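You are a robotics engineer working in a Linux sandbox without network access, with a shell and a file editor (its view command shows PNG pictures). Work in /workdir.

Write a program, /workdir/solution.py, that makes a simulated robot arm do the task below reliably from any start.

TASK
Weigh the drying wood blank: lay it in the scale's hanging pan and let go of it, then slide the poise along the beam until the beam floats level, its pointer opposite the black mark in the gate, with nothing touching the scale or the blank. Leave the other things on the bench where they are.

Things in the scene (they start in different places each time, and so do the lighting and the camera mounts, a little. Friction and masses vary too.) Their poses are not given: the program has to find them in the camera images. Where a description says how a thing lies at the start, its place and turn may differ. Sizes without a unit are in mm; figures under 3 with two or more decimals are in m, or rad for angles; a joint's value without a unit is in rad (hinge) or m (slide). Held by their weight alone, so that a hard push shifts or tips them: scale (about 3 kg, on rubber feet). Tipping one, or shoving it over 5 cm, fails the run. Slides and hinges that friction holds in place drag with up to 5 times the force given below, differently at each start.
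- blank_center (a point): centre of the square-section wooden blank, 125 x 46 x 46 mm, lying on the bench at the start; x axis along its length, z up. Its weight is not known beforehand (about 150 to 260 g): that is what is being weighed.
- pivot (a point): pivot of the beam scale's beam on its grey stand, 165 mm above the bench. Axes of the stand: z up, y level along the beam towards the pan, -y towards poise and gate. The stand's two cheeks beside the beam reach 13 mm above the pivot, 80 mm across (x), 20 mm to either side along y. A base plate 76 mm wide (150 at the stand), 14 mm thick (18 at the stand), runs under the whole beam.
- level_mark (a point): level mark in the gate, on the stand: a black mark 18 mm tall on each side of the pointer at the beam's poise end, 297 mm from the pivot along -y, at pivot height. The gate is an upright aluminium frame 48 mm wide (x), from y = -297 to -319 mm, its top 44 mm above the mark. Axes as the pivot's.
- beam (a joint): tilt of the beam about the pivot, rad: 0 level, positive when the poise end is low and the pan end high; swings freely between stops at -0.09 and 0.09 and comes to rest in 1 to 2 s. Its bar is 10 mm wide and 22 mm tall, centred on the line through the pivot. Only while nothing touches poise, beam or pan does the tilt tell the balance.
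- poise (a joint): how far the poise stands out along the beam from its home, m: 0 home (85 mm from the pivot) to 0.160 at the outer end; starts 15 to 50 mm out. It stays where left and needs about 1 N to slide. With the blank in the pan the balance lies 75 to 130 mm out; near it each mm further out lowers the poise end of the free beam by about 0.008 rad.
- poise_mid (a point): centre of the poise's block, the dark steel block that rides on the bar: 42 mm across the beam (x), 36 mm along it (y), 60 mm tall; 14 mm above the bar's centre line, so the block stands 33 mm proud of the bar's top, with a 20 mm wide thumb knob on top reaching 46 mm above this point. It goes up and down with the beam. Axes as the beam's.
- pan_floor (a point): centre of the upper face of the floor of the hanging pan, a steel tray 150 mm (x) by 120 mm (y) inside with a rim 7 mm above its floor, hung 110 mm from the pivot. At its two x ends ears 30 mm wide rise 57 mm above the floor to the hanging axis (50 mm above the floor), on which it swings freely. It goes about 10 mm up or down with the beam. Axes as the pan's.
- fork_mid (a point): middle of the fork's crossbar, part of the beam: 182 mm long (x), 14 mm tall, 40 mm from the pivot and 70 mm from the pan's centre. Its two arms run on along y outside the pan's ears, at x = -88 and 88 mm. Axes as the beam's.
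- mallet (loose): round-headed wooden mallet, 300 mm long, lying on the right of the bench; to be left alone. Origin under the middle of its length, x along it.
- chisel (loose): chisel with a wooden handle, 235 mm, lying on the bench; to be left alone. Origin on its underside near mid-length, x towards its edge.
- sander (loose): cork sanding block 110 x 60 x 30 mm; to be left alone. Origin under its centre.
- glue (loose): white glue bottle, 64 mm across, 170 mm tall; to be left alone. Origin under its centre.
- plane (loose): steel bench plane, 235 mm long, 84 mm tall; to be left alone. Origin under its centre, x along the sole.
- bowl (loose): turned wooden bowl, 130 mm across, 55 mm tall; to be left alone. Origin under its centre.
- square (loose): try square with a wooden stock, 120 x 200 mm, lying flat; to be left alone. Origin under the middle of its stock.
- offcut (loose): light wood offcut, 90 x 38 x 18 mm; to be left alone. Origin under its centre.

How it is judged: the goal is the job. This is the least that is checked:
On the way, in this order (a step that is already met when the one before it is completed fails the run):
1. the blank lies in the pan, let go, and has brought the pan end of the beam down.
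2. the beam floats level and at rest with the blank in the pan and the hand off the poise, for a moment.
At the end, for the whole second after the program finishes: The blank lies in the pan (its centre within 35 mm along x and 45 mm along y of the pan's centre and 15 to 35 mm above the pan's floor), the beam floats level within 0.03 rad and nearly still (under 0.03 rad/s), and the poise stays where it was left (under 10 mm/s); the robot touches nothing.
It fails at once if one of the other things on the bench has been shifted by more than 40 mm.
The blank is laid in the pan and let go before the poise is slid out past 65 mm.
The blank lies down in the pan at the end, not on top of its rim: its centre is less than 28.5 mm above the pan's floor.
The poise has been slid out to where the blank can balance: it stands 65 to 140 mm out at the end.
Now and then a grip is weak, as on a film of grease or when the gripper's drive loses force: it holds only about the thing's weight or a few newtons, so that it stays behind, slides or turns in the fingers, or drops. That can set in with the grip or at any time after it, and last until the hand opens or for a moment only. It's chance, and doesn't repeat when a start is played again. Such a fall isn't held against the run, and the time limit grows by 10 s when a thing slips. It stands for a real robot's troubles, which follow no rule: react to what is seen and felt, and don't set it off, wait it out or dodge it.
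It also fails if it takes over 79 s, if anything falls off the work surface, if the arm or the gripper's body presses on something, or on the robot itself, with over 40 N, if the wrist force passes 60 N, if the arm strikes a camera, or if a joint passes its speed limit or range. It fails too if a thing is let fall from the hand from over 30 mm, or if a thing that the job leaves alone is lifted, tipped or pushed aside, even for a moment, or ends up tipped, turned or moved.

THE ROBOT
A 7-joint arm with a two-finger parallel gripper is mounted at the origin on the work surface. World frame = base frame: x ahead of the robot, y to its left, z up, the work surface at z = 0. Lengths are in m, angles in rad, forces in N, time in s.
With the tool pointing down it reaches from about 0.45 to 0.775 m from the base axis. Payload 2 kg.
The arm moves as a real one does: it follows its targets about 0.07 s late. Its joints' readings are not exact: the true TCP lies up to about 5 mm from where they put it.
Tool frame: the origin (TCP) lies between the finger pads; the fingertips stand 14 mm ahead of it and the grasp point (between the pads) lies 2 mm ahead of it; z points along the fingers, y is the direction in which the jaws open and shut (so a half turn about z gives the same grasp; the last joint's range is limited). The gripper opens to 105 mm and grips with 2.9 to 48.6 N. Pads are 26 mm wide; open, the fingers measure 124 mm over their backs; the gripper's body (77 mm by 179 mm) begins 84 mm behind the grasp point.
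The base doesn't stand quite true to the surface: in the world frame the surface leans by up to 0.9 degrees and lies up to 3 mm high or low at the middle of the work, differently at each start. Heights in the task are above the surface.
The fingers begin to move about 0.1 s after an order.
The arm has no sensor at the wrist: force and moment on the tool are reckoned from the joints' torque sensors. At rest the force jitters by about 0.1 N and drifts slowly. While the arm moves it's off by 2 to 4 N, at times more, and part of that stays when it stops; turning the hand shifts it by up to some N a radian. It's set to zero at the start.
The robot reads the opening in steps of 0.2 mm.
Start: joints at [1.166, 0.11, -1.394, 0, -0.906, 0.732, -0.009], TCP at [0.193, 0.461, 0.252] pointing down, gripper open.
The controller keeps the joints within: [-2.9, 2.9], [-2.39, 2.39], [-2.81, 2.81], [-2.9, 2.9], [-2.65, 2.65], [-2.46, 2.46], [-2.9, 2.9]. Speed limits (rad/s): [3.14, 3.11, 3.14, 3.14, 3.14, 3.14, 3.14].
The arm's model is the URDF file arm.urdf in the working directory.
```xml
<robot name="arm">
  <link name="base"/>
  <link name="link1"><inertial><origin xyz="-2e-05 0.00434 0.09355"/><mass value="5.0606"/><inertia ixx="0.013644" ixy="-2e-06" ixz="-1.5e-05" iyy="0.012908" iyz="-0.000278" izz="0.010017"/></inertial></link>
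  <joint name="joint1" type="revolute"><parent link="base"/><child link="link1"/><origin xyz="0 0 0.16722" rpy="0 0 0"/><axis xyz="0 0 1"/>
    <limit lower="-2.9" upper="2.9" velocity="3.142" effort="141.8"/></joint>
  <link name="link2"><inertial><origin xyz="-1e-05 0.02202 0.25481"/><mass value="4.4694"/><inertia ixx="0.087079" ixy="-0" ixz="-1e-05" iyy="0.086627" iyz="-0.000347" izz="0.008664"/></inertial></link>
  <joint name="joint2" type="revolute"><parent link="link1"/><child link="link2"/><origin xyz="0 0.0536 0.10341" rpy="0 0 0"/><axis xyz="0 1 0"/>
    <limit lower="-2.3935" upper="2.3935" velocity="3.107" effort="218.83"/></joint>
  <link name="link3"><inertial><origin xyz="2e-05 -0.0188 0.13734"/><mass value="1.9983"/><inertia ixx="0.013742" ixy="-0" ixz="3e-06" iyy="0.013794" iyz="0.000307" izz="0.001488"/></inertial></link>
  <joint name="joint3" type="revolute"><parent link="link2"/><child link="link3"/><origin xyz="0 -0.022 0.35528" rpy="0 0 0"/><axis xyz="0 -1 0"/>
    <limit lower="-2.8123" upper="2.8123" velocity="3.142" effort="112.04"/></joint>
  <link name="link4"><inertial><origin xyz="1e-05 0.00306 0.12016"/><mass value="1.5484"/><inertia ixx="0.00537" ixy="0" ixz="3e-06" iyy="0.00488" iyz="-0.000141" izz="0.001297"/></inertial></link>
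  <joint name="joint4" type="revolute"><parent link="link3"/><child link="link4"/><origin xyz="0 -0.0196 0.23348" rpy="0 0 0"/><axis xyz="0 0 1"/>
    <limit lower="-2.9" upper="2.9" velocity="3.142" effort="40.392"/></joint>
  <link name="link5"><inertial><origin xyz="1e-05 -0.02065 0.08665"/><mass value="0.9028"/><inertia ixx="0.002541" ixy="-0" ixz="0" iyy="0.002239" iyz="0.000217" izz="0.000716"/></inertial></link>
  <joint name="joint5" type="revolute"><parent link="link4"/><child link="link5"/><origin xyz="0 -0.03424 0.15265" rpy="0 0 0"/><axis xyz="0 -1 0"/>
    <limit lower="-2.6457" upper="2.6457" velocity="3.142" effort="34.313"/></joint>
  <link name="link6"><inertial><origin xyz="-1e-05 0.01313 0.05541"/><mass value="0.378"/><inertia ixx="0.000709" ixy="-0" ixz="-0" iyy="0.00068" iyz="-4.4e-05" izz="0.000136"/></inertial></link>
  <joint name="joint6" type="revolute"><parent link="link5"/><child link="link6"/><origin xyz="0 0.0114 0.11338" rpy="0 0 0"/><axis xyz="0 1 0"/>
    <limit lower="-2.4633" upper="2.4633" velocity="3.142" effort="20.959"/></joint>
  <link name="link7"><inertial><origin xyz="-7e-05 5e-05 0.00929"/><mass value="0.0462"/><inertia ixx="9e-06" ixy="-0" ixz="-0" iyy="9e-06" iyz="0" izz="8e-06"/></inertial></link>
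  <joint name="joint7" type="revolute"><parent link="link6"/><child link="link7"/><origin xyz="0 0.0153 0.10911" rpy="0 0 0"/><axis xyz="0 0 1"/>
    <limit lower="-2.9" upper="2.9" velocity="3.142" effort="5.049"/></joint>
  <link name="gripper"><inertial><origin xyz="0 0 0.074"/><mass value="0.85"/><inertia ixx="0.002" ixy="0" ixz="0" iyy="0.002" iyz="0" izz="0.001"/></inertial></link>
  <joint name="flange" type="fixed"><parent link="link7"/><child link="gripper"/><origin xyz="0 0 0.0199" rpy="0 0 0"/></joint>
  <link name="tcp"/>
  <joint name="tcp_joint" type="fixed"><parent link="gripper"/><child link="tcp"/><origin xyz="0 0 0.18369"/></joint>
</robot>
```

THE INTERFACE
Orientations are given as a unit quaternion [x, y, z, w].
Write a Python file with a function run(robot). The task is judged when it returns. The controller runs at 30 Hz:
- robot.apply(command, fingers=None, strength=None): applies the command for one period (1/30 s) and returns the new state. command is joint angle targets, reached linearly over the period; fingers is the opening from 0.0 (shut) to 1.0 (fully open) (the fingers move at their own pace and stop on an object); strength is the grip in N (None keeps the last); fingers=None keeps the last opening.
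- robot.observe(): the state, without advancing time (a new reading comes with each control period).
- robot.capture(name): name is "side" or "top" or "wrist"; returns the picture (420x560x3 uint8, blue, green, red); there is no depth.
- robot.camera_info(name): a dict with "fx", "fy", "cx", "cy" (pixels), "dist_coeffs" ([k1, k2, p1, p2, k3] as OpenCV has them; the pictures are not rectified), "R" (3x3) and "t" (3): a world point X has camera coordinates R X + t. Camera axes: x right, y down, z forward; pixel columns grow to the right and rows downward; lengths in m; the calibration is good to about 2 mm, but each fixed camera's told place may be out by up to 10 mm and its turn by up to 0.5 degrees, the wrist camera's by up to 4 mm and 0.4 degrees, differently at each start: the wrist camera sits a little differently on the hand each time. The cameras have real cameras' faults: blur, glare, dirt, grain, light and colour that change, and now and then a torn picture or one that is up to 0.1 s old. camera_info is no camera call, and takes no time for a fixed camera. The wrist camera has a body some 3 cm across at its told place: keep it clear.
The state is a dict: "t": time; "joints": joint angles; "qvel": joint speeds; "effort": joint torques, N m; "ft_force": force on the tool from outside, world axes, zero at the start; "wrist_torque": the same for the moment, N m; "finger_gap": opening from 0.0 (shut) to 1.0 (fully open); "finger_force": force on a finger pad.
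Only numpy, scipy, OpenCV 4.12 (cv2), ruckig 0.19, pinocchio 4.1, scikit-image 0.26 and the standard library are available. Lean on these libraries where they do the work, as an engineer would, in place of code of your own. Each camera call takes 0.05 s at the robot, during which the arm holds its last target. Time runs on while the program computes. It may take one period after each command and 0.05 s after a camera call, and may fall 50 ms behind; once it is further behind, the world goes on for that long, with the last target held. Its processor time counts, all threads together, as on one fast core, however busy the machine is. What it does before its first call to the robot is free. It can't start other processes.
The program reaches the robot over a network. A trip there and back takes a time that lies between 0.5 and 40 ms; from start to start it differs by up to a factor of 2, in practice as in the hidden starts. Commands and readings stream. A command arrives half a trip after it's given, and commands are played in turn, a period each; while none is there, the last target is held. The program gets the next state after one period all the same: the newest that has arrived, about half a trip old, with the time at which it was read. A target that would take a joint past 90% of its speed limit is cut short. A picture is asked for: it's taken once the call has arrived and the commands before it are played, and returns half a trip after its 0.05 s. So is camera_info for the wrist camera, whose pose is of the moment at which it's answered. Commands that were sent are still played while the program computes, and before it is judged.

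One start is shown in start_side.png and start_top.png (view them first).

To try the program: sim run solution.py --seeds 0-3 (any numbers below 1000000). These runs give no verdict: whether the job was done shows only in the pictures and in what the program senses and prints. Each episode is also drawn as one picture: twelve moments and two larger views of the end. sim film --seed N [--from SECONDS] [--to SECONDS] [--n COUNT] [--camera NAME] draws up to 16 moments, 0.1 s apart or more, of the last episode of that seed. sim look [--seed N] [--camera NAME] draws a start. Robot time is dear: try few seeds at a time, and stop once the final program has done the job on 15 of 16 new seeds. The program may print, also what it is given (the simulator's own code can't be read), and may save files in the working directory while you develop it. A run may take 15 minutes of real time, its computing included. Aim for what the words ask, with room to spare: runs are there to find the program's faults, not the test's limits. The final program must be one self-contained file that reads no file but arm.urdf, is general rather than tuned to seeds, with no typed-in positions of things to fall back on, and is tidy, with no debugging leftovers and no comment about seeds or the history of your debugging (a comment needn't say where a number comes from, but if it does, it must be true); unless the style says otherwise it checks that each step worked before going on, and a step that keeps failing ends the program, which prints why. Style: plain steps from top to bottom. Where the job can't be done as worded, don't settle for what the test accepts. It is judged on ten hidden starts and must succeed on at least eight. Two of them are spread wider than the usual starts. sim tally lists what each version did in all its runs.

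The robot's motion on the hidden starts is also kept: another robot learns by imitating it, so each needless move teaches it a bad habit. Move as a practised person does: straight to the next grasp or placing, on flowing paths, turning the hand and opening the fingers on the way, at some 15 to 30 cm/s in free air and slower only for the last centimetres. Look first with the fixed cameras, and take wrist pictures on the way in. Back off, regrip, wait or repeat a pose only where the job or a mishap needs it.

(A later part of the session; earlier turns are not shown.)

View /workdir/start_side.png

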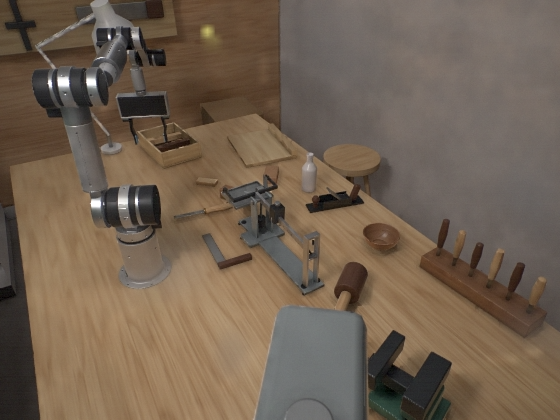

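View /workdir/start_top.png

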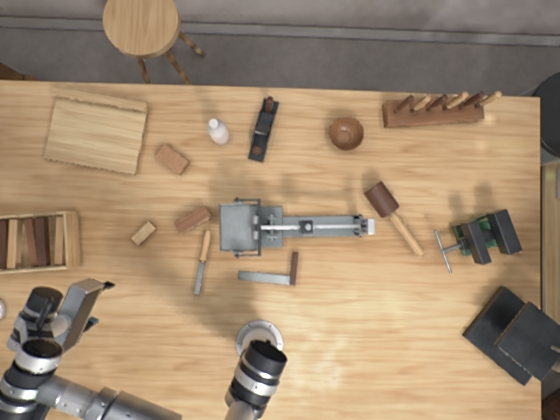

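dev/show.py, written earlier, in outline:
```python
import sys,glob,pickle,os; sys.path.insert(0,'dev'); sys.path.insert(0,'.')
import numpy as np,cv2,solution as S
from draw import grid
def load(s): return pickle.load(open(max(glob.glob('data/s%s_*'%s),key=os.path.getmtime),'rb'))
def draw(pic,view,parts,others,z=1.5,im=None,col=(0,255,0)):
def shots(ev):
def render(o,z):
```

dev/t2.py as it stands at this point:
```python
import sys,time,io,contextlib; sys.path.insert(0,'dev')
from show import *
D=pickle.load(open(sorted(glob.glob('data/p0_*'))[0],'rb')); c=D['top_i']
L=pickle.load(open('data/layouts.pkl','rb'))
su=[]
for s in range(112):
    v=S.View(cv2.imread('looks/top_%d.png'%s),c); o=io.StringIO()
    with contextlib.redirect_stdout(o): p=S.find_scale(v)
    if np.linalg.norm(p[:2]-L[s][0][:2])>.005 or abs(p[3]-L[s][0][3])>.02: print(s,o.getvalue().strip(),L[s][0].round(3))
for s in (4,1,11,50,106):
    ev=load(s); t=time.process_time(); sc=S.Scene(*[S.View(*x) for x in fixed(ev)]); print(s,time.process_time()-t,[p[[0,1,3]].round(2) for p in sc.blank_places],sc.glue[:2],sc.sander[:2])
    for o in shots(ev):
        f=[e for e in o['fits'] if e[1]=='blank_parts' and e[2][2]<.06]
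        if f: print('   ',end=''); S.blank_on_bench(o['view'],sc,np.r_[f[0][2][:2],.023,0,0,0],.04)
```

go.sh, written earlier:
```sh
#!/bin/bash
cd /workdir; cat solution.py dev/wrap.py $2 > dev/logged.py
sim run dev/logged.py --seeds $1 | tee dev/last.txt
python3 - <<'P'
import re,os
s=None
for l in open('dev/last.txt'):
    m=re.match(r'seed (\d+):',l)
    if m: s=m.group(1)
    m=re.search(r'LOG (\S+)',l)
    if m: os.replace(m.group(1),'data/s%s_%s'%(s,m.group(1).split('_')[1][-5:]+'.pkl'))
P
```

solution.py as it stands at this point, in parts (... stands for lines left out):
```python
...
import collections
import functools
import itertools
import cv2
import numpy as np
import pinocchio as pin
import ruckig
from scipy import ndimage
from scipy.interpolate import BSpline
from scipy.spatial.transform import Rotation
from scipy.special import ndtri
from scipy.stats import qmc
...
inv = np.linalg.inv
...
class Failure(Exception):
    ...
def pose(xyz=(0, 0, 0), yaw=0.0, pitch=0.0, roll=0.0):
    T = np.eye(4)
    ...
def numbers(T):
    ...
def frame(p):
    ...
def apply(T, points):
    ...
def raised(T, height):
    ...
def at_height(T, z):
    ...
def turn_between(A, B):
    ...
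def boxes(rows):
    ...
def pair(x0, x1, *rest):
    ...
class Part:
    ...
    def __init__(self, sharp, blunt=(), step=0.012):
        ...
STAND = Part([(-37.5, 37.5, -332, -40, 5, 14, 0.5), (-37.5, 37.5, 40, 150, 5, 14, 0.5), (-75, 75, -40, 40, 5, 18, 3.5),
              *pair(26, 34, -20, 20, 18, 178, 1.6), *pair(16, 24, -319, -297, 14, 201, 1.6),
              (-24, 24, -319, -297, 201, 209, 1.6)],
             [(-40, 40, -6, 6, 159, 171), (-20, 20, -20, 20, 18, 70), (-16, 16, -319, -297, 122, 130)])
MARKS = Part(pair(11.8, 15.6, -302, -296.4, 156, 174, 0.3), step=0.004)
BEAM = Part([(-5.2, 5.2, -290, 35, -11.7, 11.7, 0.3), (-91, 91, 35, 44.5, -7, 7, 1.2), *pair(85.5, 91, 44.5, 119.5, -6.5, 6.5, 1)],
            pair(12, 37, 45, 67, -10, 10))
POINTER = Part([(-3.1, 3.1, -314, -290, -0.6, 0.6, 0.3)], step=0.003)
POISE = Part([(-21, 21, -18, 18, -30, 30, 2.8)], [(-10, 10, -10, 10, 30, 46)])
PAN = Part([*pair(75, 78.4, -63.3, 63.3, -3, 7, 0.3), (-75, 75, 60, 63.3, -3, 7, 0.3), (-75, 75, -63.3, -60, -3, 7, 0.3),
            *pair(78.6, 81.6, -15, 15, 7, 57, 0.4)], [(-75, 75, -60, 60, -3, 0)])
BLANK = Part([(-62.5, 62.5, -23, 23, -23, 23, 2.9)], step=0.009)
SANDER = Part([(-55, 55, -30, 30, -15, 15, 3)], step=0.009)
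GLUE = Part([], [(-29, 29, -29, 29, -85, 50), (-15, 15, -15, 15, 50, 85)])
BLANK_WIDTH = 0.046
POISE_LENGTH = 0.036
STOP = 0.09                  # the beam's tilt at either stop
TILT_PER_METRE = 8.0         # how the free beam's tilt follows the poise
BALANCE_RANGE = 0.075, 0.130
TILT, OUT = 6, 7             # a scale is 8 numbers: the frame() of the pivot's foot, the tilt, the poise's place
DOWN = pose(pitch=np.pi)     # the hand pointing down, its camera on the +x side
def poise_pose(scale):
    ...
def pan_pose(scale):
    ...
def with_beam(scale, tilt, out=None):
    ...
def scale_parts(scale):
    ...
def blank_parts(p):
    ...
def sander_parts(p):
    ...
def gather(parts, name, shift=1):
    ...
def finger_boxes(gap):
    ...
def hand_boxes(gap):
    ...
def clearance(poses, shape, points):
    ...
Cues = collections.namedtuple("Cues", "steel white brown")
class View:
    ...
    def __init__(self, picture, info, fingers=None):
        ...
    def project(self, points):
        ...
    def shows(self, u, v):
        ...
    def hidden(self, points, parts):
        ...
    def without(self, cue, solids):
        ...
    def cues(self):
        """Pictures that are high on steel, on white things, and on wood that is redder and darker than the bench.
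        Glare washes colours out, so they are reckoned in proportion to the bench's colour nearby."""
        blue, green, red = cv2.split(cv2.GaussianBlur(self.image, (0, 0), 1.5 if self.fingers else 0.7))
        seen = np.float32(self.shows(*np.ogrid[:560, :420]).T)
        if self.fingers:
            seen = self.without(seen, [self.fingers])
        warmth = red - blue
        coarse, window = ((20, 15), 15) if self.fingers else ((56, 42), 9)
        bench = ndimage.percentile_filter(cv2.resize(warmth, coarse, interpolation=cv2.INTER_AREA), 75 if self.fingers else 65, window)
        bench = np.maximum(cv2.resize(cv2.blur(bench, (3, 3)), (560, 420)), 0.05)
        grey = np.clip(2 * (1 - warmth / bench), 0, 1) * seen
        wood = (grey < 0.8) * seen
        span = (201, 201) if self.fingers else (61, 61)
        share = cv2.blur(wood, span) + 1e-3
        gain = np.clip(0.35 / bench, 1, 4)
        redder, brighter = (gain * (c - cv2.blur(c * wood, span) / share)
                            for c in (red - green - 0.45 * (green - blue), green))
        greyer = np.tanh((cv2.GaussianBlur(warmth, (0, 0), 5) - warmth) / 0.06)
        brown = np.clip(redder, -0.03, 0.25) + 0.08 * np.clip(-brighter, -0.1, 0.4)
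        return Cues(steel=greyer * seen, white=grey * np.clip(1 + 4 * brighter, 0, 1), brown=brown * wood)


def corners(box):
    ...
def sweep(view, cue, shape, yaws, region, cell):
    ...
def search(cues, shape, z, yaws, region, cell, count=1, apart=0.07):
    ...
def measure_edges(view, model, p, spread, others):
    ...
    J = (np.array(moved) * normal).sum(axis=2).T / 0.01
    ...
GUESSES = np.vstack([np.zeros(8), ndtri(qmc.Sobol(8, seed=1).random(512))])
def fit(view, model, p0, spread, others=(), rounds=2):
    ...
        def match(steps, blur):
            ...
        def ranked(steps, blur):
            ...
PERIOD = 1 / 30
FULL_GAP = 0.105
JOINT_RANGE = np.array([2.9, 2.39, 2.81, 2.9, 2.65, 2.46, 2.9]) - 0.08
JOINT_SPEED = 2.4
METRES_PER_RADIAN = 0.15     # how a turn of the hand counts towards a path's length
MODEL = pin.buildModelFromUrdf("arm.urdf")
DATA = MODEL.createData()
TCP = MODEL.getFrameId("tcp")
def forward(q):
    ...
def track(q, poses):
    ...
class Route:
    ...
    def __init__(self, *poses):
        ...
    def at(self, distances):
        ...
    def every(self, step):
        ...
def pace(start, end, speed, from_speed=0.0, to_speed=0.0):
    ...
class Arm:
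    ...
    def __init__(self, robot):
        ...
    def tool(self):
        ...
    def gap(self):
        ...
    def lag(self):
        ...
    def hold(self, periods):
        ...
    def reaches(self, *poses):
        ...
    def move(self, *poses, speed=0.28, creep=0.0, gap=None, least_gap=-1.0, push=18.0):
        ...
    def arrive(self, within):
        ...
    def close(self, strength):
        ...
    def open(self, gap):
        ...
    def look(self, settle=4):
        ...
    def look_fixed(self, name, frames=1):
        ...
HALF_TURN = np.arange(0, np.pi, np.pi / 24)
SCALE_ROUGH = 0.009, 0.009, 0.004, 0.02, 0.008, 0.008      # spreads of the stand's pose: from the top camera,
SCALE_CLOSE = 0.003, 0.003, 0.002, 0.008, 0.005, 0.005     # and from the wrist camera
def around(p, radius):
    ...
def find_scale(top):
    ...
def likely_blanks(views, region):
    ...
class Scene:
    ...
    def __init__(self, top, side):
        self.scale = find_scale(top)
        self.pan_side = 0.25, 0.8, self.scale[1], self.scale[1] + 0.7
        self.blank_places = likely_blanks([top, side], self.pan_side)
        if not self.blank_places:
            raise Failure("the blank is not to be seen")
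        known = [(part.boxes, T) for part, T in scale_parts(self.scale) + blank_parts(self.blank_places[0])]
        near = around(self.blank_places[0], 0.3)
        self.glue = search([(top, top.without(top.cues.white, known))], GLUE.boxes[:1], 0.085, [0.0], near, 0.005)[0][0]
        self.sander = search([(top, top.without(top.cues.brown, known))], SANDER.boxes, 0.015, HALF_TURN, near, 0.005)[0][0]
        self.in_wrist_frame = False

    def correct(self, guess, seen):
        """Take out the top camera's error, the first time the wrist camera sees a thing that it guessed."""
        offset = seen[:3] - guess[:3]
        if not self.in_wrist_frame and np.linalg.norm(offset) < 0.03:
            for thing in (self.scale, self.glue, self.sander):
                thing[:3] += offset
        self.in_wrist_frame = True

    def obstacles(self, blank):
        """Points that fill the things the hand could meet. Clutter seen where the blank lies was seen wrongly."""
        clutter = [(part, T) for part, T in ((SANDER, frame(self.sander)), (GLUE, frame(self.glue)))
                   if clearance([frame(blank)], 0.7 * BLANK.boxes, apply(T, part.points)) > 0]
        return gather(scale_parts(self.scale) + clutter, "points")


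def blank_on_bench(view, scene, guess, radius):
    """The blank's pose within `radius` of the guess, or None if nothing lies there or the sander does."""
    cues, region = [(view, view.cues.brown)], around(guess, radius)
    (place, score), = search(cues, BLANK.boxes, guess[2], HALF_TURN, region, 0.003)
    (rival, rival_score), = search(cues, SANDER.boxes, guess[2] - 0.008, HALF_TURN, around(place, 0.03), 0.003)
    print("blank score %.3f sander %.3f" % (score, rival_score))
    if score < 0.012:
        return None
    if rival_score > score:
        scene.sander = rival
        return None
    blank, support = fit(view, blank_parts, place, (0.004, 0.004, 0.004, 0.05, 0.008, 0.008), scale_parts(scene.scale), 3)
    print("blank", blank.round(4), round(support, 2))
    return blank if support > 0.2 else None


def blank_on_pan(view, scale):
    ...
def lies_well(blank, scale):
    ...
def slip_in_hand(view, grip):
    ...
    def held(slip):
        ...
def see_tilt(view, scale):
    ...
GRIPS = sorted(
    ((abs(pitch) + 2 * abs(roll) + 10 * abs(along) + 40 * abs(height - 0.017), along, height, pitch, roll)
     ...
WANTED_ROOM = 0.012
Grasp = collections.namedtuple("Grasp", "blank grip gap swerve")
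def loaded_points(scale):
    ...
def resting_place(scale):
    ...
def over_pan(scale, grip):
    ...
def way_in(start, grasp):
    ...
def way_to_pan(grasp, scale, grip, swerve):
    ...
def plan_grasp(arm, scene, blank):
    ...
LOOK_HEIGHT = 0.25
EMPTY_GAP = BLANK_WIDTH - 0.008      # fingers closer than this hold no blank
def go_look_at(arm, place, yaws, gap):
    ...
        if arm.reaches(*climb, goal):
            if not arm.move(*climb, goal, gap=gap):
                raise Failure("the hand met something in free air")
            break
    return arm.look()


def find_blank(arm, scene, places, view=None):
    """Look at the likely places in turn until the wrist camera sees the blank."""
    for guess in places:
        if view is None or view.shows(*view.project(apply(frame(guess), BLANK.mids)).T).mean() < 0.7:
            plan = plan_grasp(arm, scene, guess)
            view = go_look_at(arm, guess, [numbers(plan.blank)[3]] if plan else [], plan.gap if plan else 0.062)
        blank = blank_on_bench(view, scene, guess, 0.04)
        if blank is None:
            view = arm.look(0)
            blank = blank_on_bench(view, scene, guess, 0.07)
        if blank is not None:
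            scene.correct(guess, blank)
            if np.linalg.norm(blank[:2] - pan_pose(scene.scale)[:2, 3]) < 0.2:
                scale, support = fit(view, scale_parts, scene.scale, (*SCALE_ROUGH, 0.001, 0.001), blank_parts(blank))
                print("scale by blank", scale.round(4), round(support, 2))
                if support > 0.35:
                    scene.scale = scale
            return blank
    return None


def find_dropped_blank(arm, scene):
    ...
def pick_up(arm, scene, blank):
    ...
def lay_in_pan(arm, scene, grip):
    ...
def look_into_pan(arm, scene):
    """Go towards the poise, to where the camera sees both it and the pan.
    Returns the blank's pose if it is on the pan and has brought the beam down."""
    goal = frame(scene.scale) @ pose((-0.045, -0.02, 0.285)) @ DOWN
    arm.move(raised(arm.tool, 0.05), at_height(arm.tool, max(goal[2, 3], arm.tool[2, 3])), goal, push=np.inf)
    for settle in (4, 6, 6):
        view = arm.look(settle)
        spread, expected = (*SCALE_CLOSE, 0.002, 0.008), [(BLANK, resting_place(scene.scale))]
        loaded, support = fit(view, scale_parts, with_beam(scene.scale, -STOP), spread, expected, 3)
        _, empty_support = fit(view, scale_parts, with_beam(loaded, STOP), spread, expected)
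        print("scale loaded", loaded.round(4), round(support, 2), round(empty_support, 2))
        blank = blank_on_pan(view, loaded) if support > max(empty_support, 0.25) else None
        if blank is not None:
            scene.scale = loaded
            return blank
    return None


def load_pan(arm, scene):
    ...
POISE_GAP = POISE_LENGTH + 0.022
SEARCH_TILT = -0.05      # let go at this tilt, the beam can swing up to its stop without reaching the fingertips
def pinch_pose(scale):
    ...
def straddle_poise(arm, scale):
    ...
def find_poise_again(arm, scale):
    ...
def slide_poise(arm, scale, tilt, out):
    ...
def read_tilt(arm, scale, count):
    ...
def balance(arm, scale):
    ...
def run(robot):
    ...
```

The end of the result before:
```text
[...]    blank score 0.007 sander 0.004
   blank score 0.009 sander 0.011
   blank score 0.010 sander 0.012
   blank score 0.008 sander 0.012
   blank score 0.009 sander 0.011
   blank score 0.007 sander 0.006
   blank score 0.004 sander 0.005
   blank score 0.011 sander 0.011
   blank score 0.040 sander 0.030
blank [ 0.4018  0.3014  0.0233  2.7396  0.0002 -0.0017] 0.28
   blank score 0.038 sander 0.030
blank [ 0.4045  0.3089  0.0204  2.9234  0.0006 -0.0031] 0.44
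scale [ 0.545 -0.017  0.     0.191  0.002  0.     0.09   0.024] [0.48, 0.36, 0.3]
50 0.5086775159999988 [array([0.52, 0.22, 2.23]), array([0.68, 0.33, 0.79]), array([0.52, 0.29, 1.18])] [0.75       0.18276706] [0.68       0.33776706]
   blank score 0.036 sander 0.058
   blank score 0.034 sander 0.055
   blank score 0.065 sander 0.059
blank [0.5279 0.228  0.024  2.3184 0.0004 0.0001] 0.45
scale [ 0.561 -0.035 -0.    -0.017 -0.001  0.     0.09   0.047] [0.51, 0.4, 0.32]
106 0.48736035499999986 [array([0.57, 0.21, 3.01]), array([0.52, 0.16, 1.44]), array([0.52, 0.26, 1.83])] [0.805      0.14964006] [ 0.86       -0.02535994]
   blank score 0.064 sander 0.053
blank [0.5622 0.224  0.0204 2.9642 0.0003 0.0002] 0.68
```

```bash
cd /workdir; cat > dev/t3.py <<'E'
import sys,time,io,contextlib; sys.path.insert(0,'dev')
from show import *
ims=[]
for s,k in ((1,0),(11,17),(11,18),(50,2),(106,0),(4,0)):
    ev=load(s); F=[S.View(*x) for x in fixed(ev)]; sc=S.Scene(*F); o=shots(ev)[k]
    f=[e for e in o['fits'] if e[1]=='blank_parts']
    b=S.blank_on_bench(o['view'],sc,np.r_[f[0][2][:2],.023,0,0,0],.04)
    im=draw(o['pic'],o['view'],S.blank_parts(b),[],2)[:400,300:800]
    ims.append(np.hstack([im,cv2.cvtColor(cv2.resize(np.uint8(np.clip(o['view'].cues.brown*1000+50,0,255)),None,fx=2,fy=2),8)[:400,300:750]]))
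    known=[(part.boxes,T) for part,T in S.scale_parts(sc.scale)]
    for n in (1,2): print('glue',s,[(p[:2].round(2),round(c,2)) for p,c in S.search([(v,v.without(v.cues.white,known)) for v in F[:n]],S.GLUE.boxes[:1],.085,[0.],S.around(sc.blank_places[0],.35),.005,3)])
cv2.imwrite('pics/a.png',grid(ims,2))
E
OMP_NUM_THREADS=1 python3 dev/t3.py
```

View /workdir/pics/a.png

```text
scale [ 0.538  0.019 -0.     0.18   0.002 -0.     0.09   0.027] [0.47, 0.3, 0.39]
blank score 0.093 sander 0.062
blank [ 0.4449  0.2314  0.0228  2.8381 -0.0007 -0.0059] 0.3
glue 1 [(array([ 0.3 , -0.08]), 0.27), (array([0.34, 0.  ]), 0.27), (array([0.63, 0.51]), 0.25)]
glue 1 [(array([ 0.33, -0.08]), 0.41), (array([ 0.34, -0.  ]), 0.35), (array([0.63, 0.51]), 0.33)]
scale [ 0.535 -0.068  0.    -0.182 -0.    -0.     0.09   0.02 ] [0.44, 0.3, 0.27]
blank score 0.040 sander 0.030
blank [ 0.4018  0.3014  0.0233  2.7396  0.0002 -0.0017] 0.28
glue 11 [(array([ 0.06, -0.01]), 0.43), (array([0.45, 0.12]), 0.3), (array([0.73, 0.27]), 0.29)]
glue 11 [(array([ 0.06, -0.01]), 0.54), (array([0.73, 0.27]), 0.43), (array([0.45, 0.12]), 0.34)]
scale [ 0.535 -0.068  0.    -0.182 -0.    -0.     0.09   0.02 ] [0.44, 0.3, 0.27]
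blank score 0.038 sander 0.030
blank [ 0.4045  0.3089  0.0204  2.9234  0.0006 -0.0031] 0.44
glue 11 [(array([ 0.06, -0.01]), 0.43), (array([0.45, 0.12]), 0.3), (array([0.73, 0.27]), 0.29)]
glue 11 [(array([ 0.06, -0.01]), 0.54), (array([0.73, 0.27]), 0.43), (array([0.45, 0.12]), 0.34)]
scale [ 0.545 -0.017  0.     0.191  0.002  0.     0.09   0.024] [0.48, 0.36, 0.3]
blank score 0.065 sander 0.059
blank [0.5279 0.228  0.024  2.3184 0.0004 0.0001] 0.45
glue 50 [(array([0.75, 0.18]), 0.46), (array([ 0.28, -0.08]), 0.3), (array([0.29, 0.11]), 0.18)]
glue 50 [(array([0.75, 0.18]), 0.59), (array([ 0.27, -0.13]), 0.32), (array([ 0.28, -0.06]), 0.24)]
scale [ 0.561 -0.035 -0.    -0.017 -0.001  0.     0.09   0.047] [0.51, 0.4, 0.32]
blank score 0.064 sander 0.053
blank [0.5622 0.224  0.0204 2.9642 0.0003 0.0002] 0.68
glue 106 [(array([0.8 , 0.15]), 0.37), (array([ 0.36, -0.13]), 0.27), (array([ 0.31, -0.05]), 0.26)]
glue 106 [(array([0.8 , 0.15]), 0.56), (array([ 0.36, -0.13]), 0.3), (array([ 0.36, -0.04]), 0.26)]
scale [ 0.425  0.022 -0.    -0.121  0.002 -0.001  0.09   0.038] [0.52, 0.41, 0.31]
blank score 0.069 sander 0.057
blank [ 0.5048  0.3469  0.0206  0.3347 -0.0007  0.0001] 0.56
glue 4 [(array([0.74, 0.21]), 0.42), (array([0.19, 0.64]), 0.2), (array([0.78, 0.47]), 0.18)]
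glue 4 [(array([0.74, 0.21]), 0.59), (array([0.76, 0.28]), 0.29), (array([0.19, 0.64]), 0.21)]
```

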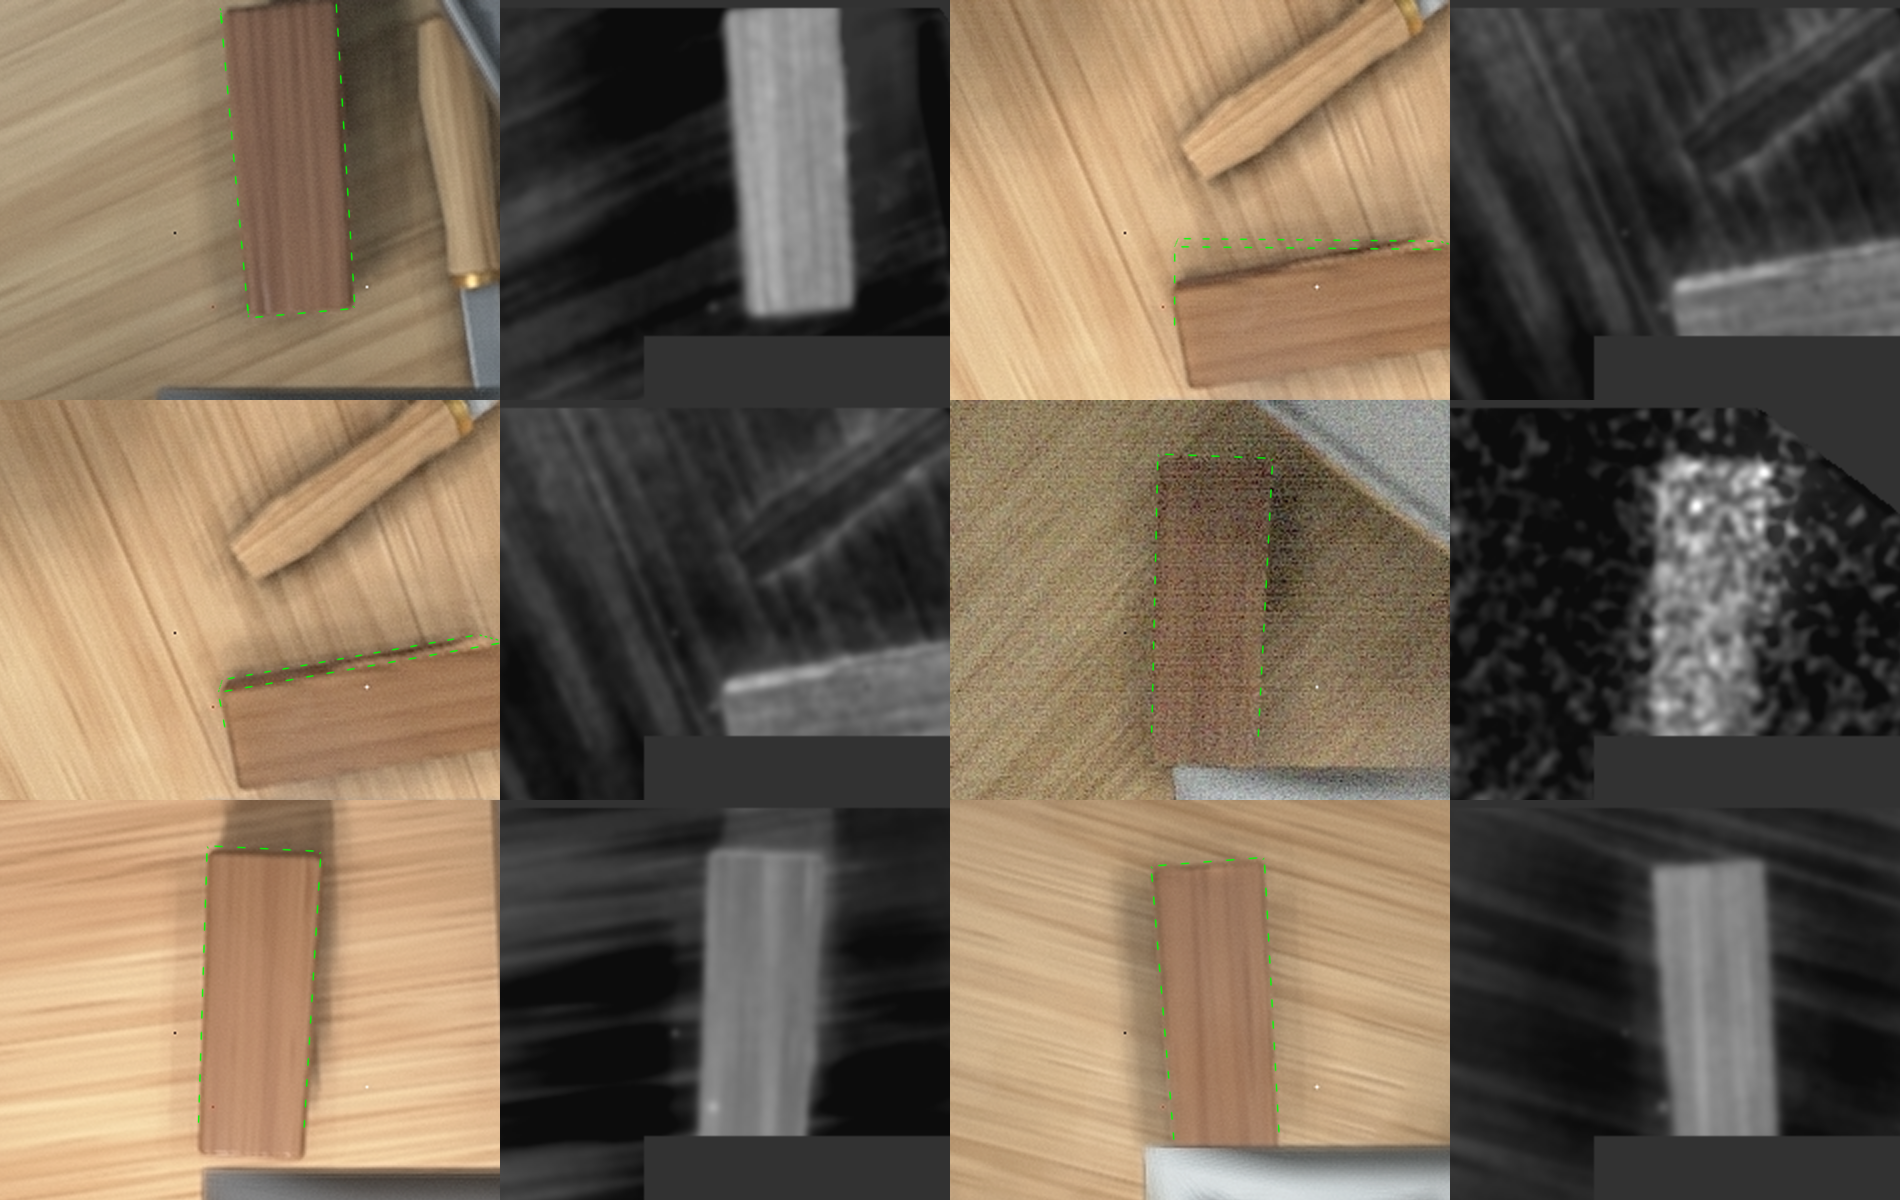

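```bash
cd /workdir; python3 - <<'E'
s=open('solution.py').read()
a=s.index("        near = around(self.blank_places[0], 0.3)");b=s.index("    def correct(self")
s=s[:a]+'''        near = around(self.blank_places[0], 0.25)
        white = [(view, view.without(view.cues.white, known)) for view in (top, side)]
        (glue, glue_score), = search(white, GLUE.boxes[:1], 0.085, [0.0], near, 0.005)
        (sander, sander_score), = search([(top, top.without(top.cues.brown, known))], SANDER.boxes, 0.015, HALF_TURN, near, 0.005)
        print("glue", glue[:2].round(2), round(glue_score, 2), "sander", sander[:2].round(2), round(sander_score, 3))
        self.clutter = {part: place for part, place, seen in
                        ((GLUE, glue, glue_score > 0.42), (SANDER, sander, sander_score > 0.012)) if seen}
        self.in_wrist_frame = False

'''+s[b:]
s=s.replace("for thing in (self.scale, self.glue, self.sander):","for thing in (self.scale, *self.clutter.values()):")
s=s.replace('''        clutter = [(part, T) for part, T in ((SANDER, frame(self.sander)), (GLUE, frame(self.glue)))
                   if clearance([frame(blank)], 0.7 * BLANK.boxes, apply(T, part.points)) > 0]''','''        clutter = [(part, frame(place)) for part, place in self.clutter.items()
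                   if clearance([frame(blank)], 0.7 * BLANK.boxes, apply(frame(place), part.points)) > 0]''')
s=s.replace("scene.sander = rival","scene.clutter[SANDER] = rival").replace("if score < 0.012:","if max(score, rival_score) < 0.02:").replace("if rival_score > score:","if rival_score > 1.15 * score:").replace("return blank if support > 0.2 else None","return blank if support > 0.15 else None")
s=s.replace("np.clip(1 + 4 * brighter, 0, 1)","np.clip(1.8 + 4 * brighter, 0, 1)")
a=s.index("def find_blank(arm");b=s.index("        if blank is not None:\n            scene.correct")
s=s[:a]+'''def view_of_blank(arm, scene, blank, view):
    """The view if it shows most of the blank; else a new one, with the hand turned as the grasp will need it."""
    if view is not None and view.shows(*view.project(apply(frame(blank), BLANK.mids)).T).mean() > 0.65:
        return view
    plan = plan_grasp(arm, scene, blank)
    return go_look_at(arm, blank, [numbers(plan.blank)[3]] if plan else [], plan.gap if plan else 0.062)


def find_blank(arm, scene, places, view=None):
    """Look at the likely places in turn until the wrist camera sees the blank."""
    for guess in places:
        view = view_of_blank(arm, scene, guess, view)
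        blank = blank_on_bench(view, scene, guess, 0.04)
        if blank is None:
            view = arm.look(0)
            blank = blank_on_bench(view, scene, guess, 0.07)
        if blank is not None:
            better = view_of_blank(arm, scene, blank, view)
            if better is not view:
                view, blank = better, blank_on_bench(better, scene, blank, 0.04)
'''+s[b:]
open('solution.py','w').write(s)
E
OMP_NUM_THREADS=1 python3 dev/t2.py | grep glue; dev/go.sh 23; dev/go.sh 37; dev/go.sh 11; dev/go.sh 65
```

```text
glue [0.74 0.21] 0.58 sander [0.67 0.4 ] 0.032
seed 23: ran (19.75 s, 0.63 s of it while the program computed)
  peaks (forces smoothed over 0.04 s; joint_speed as a share of its limit): {'wrist_N': 6.2, 'joint_speed': 0.65}
  printed:
    scale [ 0.516  0.033  0.    -0.161 -0.001 -0.001  0.09   0.038] [0.52, 0.42, 0.32]
    glue [0.74 0.14] 0.55 sander [0.67 0.39] 0.024
    grasp [ 0.0113 -0.024   0.017  -0.68    0.      0.04    1.    ]
    blank score 0.090 sander 0.065
    blank [0.4868 0.252  0.0211 3.0042 0.0002 0.0002] 0.39
    scale by blank [ 0.5045  0.0342 -0.0029 -0.1495  0.0053 -0.0075  0.0899  0.0378] 0.36
    grasp [ 0.0128 -0.024   0.017  -0.68    0.      0.04    1.    ]
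    closed 0.046096976611523094 39.377902932621964
    in hand [ 0.0023 -0.0023  0.0057 -0.005  -0.0046 -0.0033] 0.54
    scale at pan [ 0.5044  0.0386  0.0008 -0.1665  0.0114 -0.0099  0.09    0.0378] 0.46
    scale loaded [ 0.5064  0.0411  0.0045 -0.1548  0.0075 -0.0143 -0.0901  0.0391] 0.42 0.35
    in pan [ 0.0014  0.0008  0.0269 -0.0403 -0.017   0.0354] [0.5, 0.6] 0.044
    pinched 0.0363 11.0 [-3.3 -5.8  1.9]
    slid 0.1025 -> 0.1019 0.0359 [-1.2  0.2 -5.2]
      t 14.6 tilt [-30. -11.  10.  27.  38.  44.  50.  49.  44.]
    pinched 0.0363 11.0 [-2.2 -2.9  0.4]
    slid 0.0957 -> 0.0965 0.0359 [-3.4 -9.7 -1.3]
      t 17.2 tilt [-5. -5. -3. -2.]
      t 18.3 tilt [-5. -6. -6.]
    The beam floats at -0.006 rad with the poise 96 mm out.
    LOG data/run_1799220232_-0.05985.pkl
seed 23 drawn, picture: /workdir/pics/film_9_23.png
1 run
seed 37: ran (22.52 s, 1.12 s of it while the program computed)
  peaks (forces smoothed over 0.04 s; joint_speed as a share of its limit): {'wrist_N': 7.12, 'joint_speed': 0.74}
  printed:
    scale [ 0.517  0.058  0.     0.084  0.    -0.001  0.09   0.026] [0.5, 0.49, 0.29]
    glue [0.77 0.2 ] 0.66 sander [0.62 0.24] 0.042
    grasp [0.0208 0.     0.017  0.     0.     0.     0.    ]
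    blank score 0.039 sander 0.048
    blank score 0.040 sander 0.047
    grasp [ 0.0114 -0.024   0.017  -0.85    0.      0.04    1.    ]
    blank score 0.086 sander 0.058
    blank [ 0.613   0.2452  0.0194  2.1458  0.0001 -0.0102] 0.55
    scale by blank [ 0.5054  0.0576 -0.0048  0.0862 -0.0038 -0.001   0.09    0.0257] 0.45
    grasp [ 0.0155 -0.024   0.017  -0.85    0.      0.04    1.    ]
    closed 0.04588933257273246 39.87259089946747
    in hand [ 0.0035  0.0008 -0.0015  0.0032  0.0036 -0.009 ] 0.62
    scale at pan [ 0.5094  0.0593 -0.0111  0.0626  0.0039 -0.0016  0.09    0.0257] 0.4
    The blank came down early.
    scale loaded [ 0.5051  0.0623 -0.0056  0.0792  0.0055 -0.0065 -0.0892  0.037 ] 0.4 0.32
    in pan [ 0.0053  0.001   0.0256 -0.0163 -0.0016 -0.001 ] [0.59, 0.64] 0.069
    pinched 0.0370 10.9 [4.  2.9 0.2]
    slid 0.1025 -> 0.1035 0.0361 [ 7.8  6.1 -3.2]
      t 17.1 tilt [-66. -80. -85. -84. -84.]
    pinched 0.0374 10.9 [ 4.8  3.9 -2.5]
    slid 0.1220 -> 0.1209 0.0365 [5.  6.3 0.5]
      t 19.9 tilt [-20.  -9.  -2.   4.   5.   5.   4.]
      t 21.1 tilt [-7. -3. -2.]
    The beam floats at -0.003 rad with the poise 121 mm out.
    LOG data/run_1799220319_-0.02190.pkl
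seed 37 drawn, picture: /workdir/pics/film_10_37.png
1 run
seed 11: ran (22.69 s, 0.28 s of it while the program computed)
  peaks (forces smoothed over 0.04 s; joint_speed as a share of its limit): {'wrist_N': 4.6, 'joint_speed': 0.27}
  printed:
    scale [ 0.535 -0.068  0.    -0.182 -0.    -0.     0.09   0.02 ] [0.44, 0.3, 0.27]
    glue [0.44 0.12] 0.32 sander [0.32 0.18] 0.018
    grasp [0.0288 0.     0.017  0.     0.     0.     1.    ]
    blank score 0.063 sander 0.045
    blank [ 0.3998  0.302   0.0193  2.9216  0.0003 -0.0003] 0.61
    grasp [0.0288 0.     0.017  0.     0.     0.     1.    ]
    closed 0.04568168853394181 39.99026298522949
    in hand [ 0.0015 -0.0012 -0.0008  0.0007  0.0053  0.0017] 0.64
    scale at pan [ 0.5379 -0.066  -0.0023 -0.1874  0.0011 -0.004   0.09    0.0199] 0.45
    scale loaded [ 0.5378 -0.0648 -0.0022 -0.1869  0.0028 -0.0038 -0.0898  0.0195] 0.42 0.37
    in pan [-0.001   0.0012  0.0187  0.0018  0.0033  0.0597] [0.61, 0.69] 0.035
    pinched 0.0368 10.9 [-1.1 -0.5  1.7]
    slid 0.1025 -> 0.1026 0.0361 [ 1.4  1.7 -2. ]
      t 13.9 tilt [ -1.  30.  57.  76.  98. 101. 101.  95.]
    pinched 0.0370 10.9 [-0.9  2.2  3.7]
    slid 0.0832 -> 0.0838 0.0365 [-2.3  0.3 -1.4]
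      t 17.2 tilt [-57. -60. -66. -71. -74. -75. -76.]
    pinched 0.0368 11.0 [ 1.1  1.1 -1.6]
    slid 0.0932 -> 0.0924 0.0359 [3.  3.2 2.8]
      t 20.1 tilt [ 1. -2. -4. -5.]
      t 21.2 tilt [-7. -8. -8.]
    The beam floats at -0.008 rad with the poise 92 mm out.
    LOG data/run_1799220393_-0.03034.pkl
seed 11 drawn, picture: /workdir/pics/film_11_11.png
1 run
seed 65: ran (20.39 s, 0.36 s of it while the program computed)
  peaks (forces smoothed over 0.04 s; joint_speed as a share of its limit): {'wrist_N': 5.64, 'joint_speed': 0.31}
  printed:
    scale [ 0.487 -0.144  0.001 -0.112  0.001 -0.     0.09   0.048] [0.48, 0.31, 0.34]
    glue [0.32 0.14] 0.24 sander [0.34 0.41] 0.02
    grasp [0.0275 0.     0.017  0.     0.     0.     0.    ]
    blank score 0.031 sander 0.028
    blank [ 0.3794  0.2052  0.0166  1.7618  0.0002 -0.0003] 0.47
    grasp [0.0267 0.     0.017  0.     0.     0.     0.    ]
    closed 0.04588933257273246 39.90735054016113
    in hand [-0.0034  0.002   0.0011  0.0036  0.0032 -0.0063] 0.58
    scale at pan [ 0.478  -0.1415  0.0014 -0.1068  0.0018 -0.0003  0.09    0.0485] 0.5
    scale loaded [ 0.4782 -0.1399  0.0016 -0.1074  0.005   0.0001 -0.0895  0.0486] 0.46 0.36
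    in pan [-0.0005 -0.0005  0.0219 -0.0002  0.0016  0.0319] [0.57, 0.63] 0.024
    pinched 0.0365 10.9 [-0.8 -1.2  1.5]
    slid 0.1025 -> 0.1029 0.0361 [ 3.7  4.8 -4. ]
      t 15.1 tilt [-19.   8.  34.  56.  72.  82.  85.  85.  78.  72.  68.  64.]
    pinched 0.0365 10.9 [2.6 2.7 1.6]
    slid 0.0944 -> 0.0950 0.0359 [ 1.6 -3.2  1.3]
      t 17.8 tilt [13. 10.  9.  6.  6.]
      t 19.0 tilt [3. 3. 3.]
    The beam floats at 0.003 rad with the poise 95 mm out.
    LOG data/run_1799220464_-0.05256.pkl
seed 65 drawn, picture: /workdir/pics/film_12_65.png
1 run
Traceback (most recent call last):
  File "/workdir/dev/t2.py", line 11, in <module>
    ev=load(s); t=time.process_time(); sc=S.Scene(*[S.View(*x) for x in fixed(ev)]); print(s,time.process_time()-t,[p[[0,1,3]].round(2) for p in sc.blank_places],sc.glue[:2],sc.sander[:2])
                                                                                                                                                                  ^^^^^^^
AttributeError: 'Scene' object has no attribute 'glue'
```

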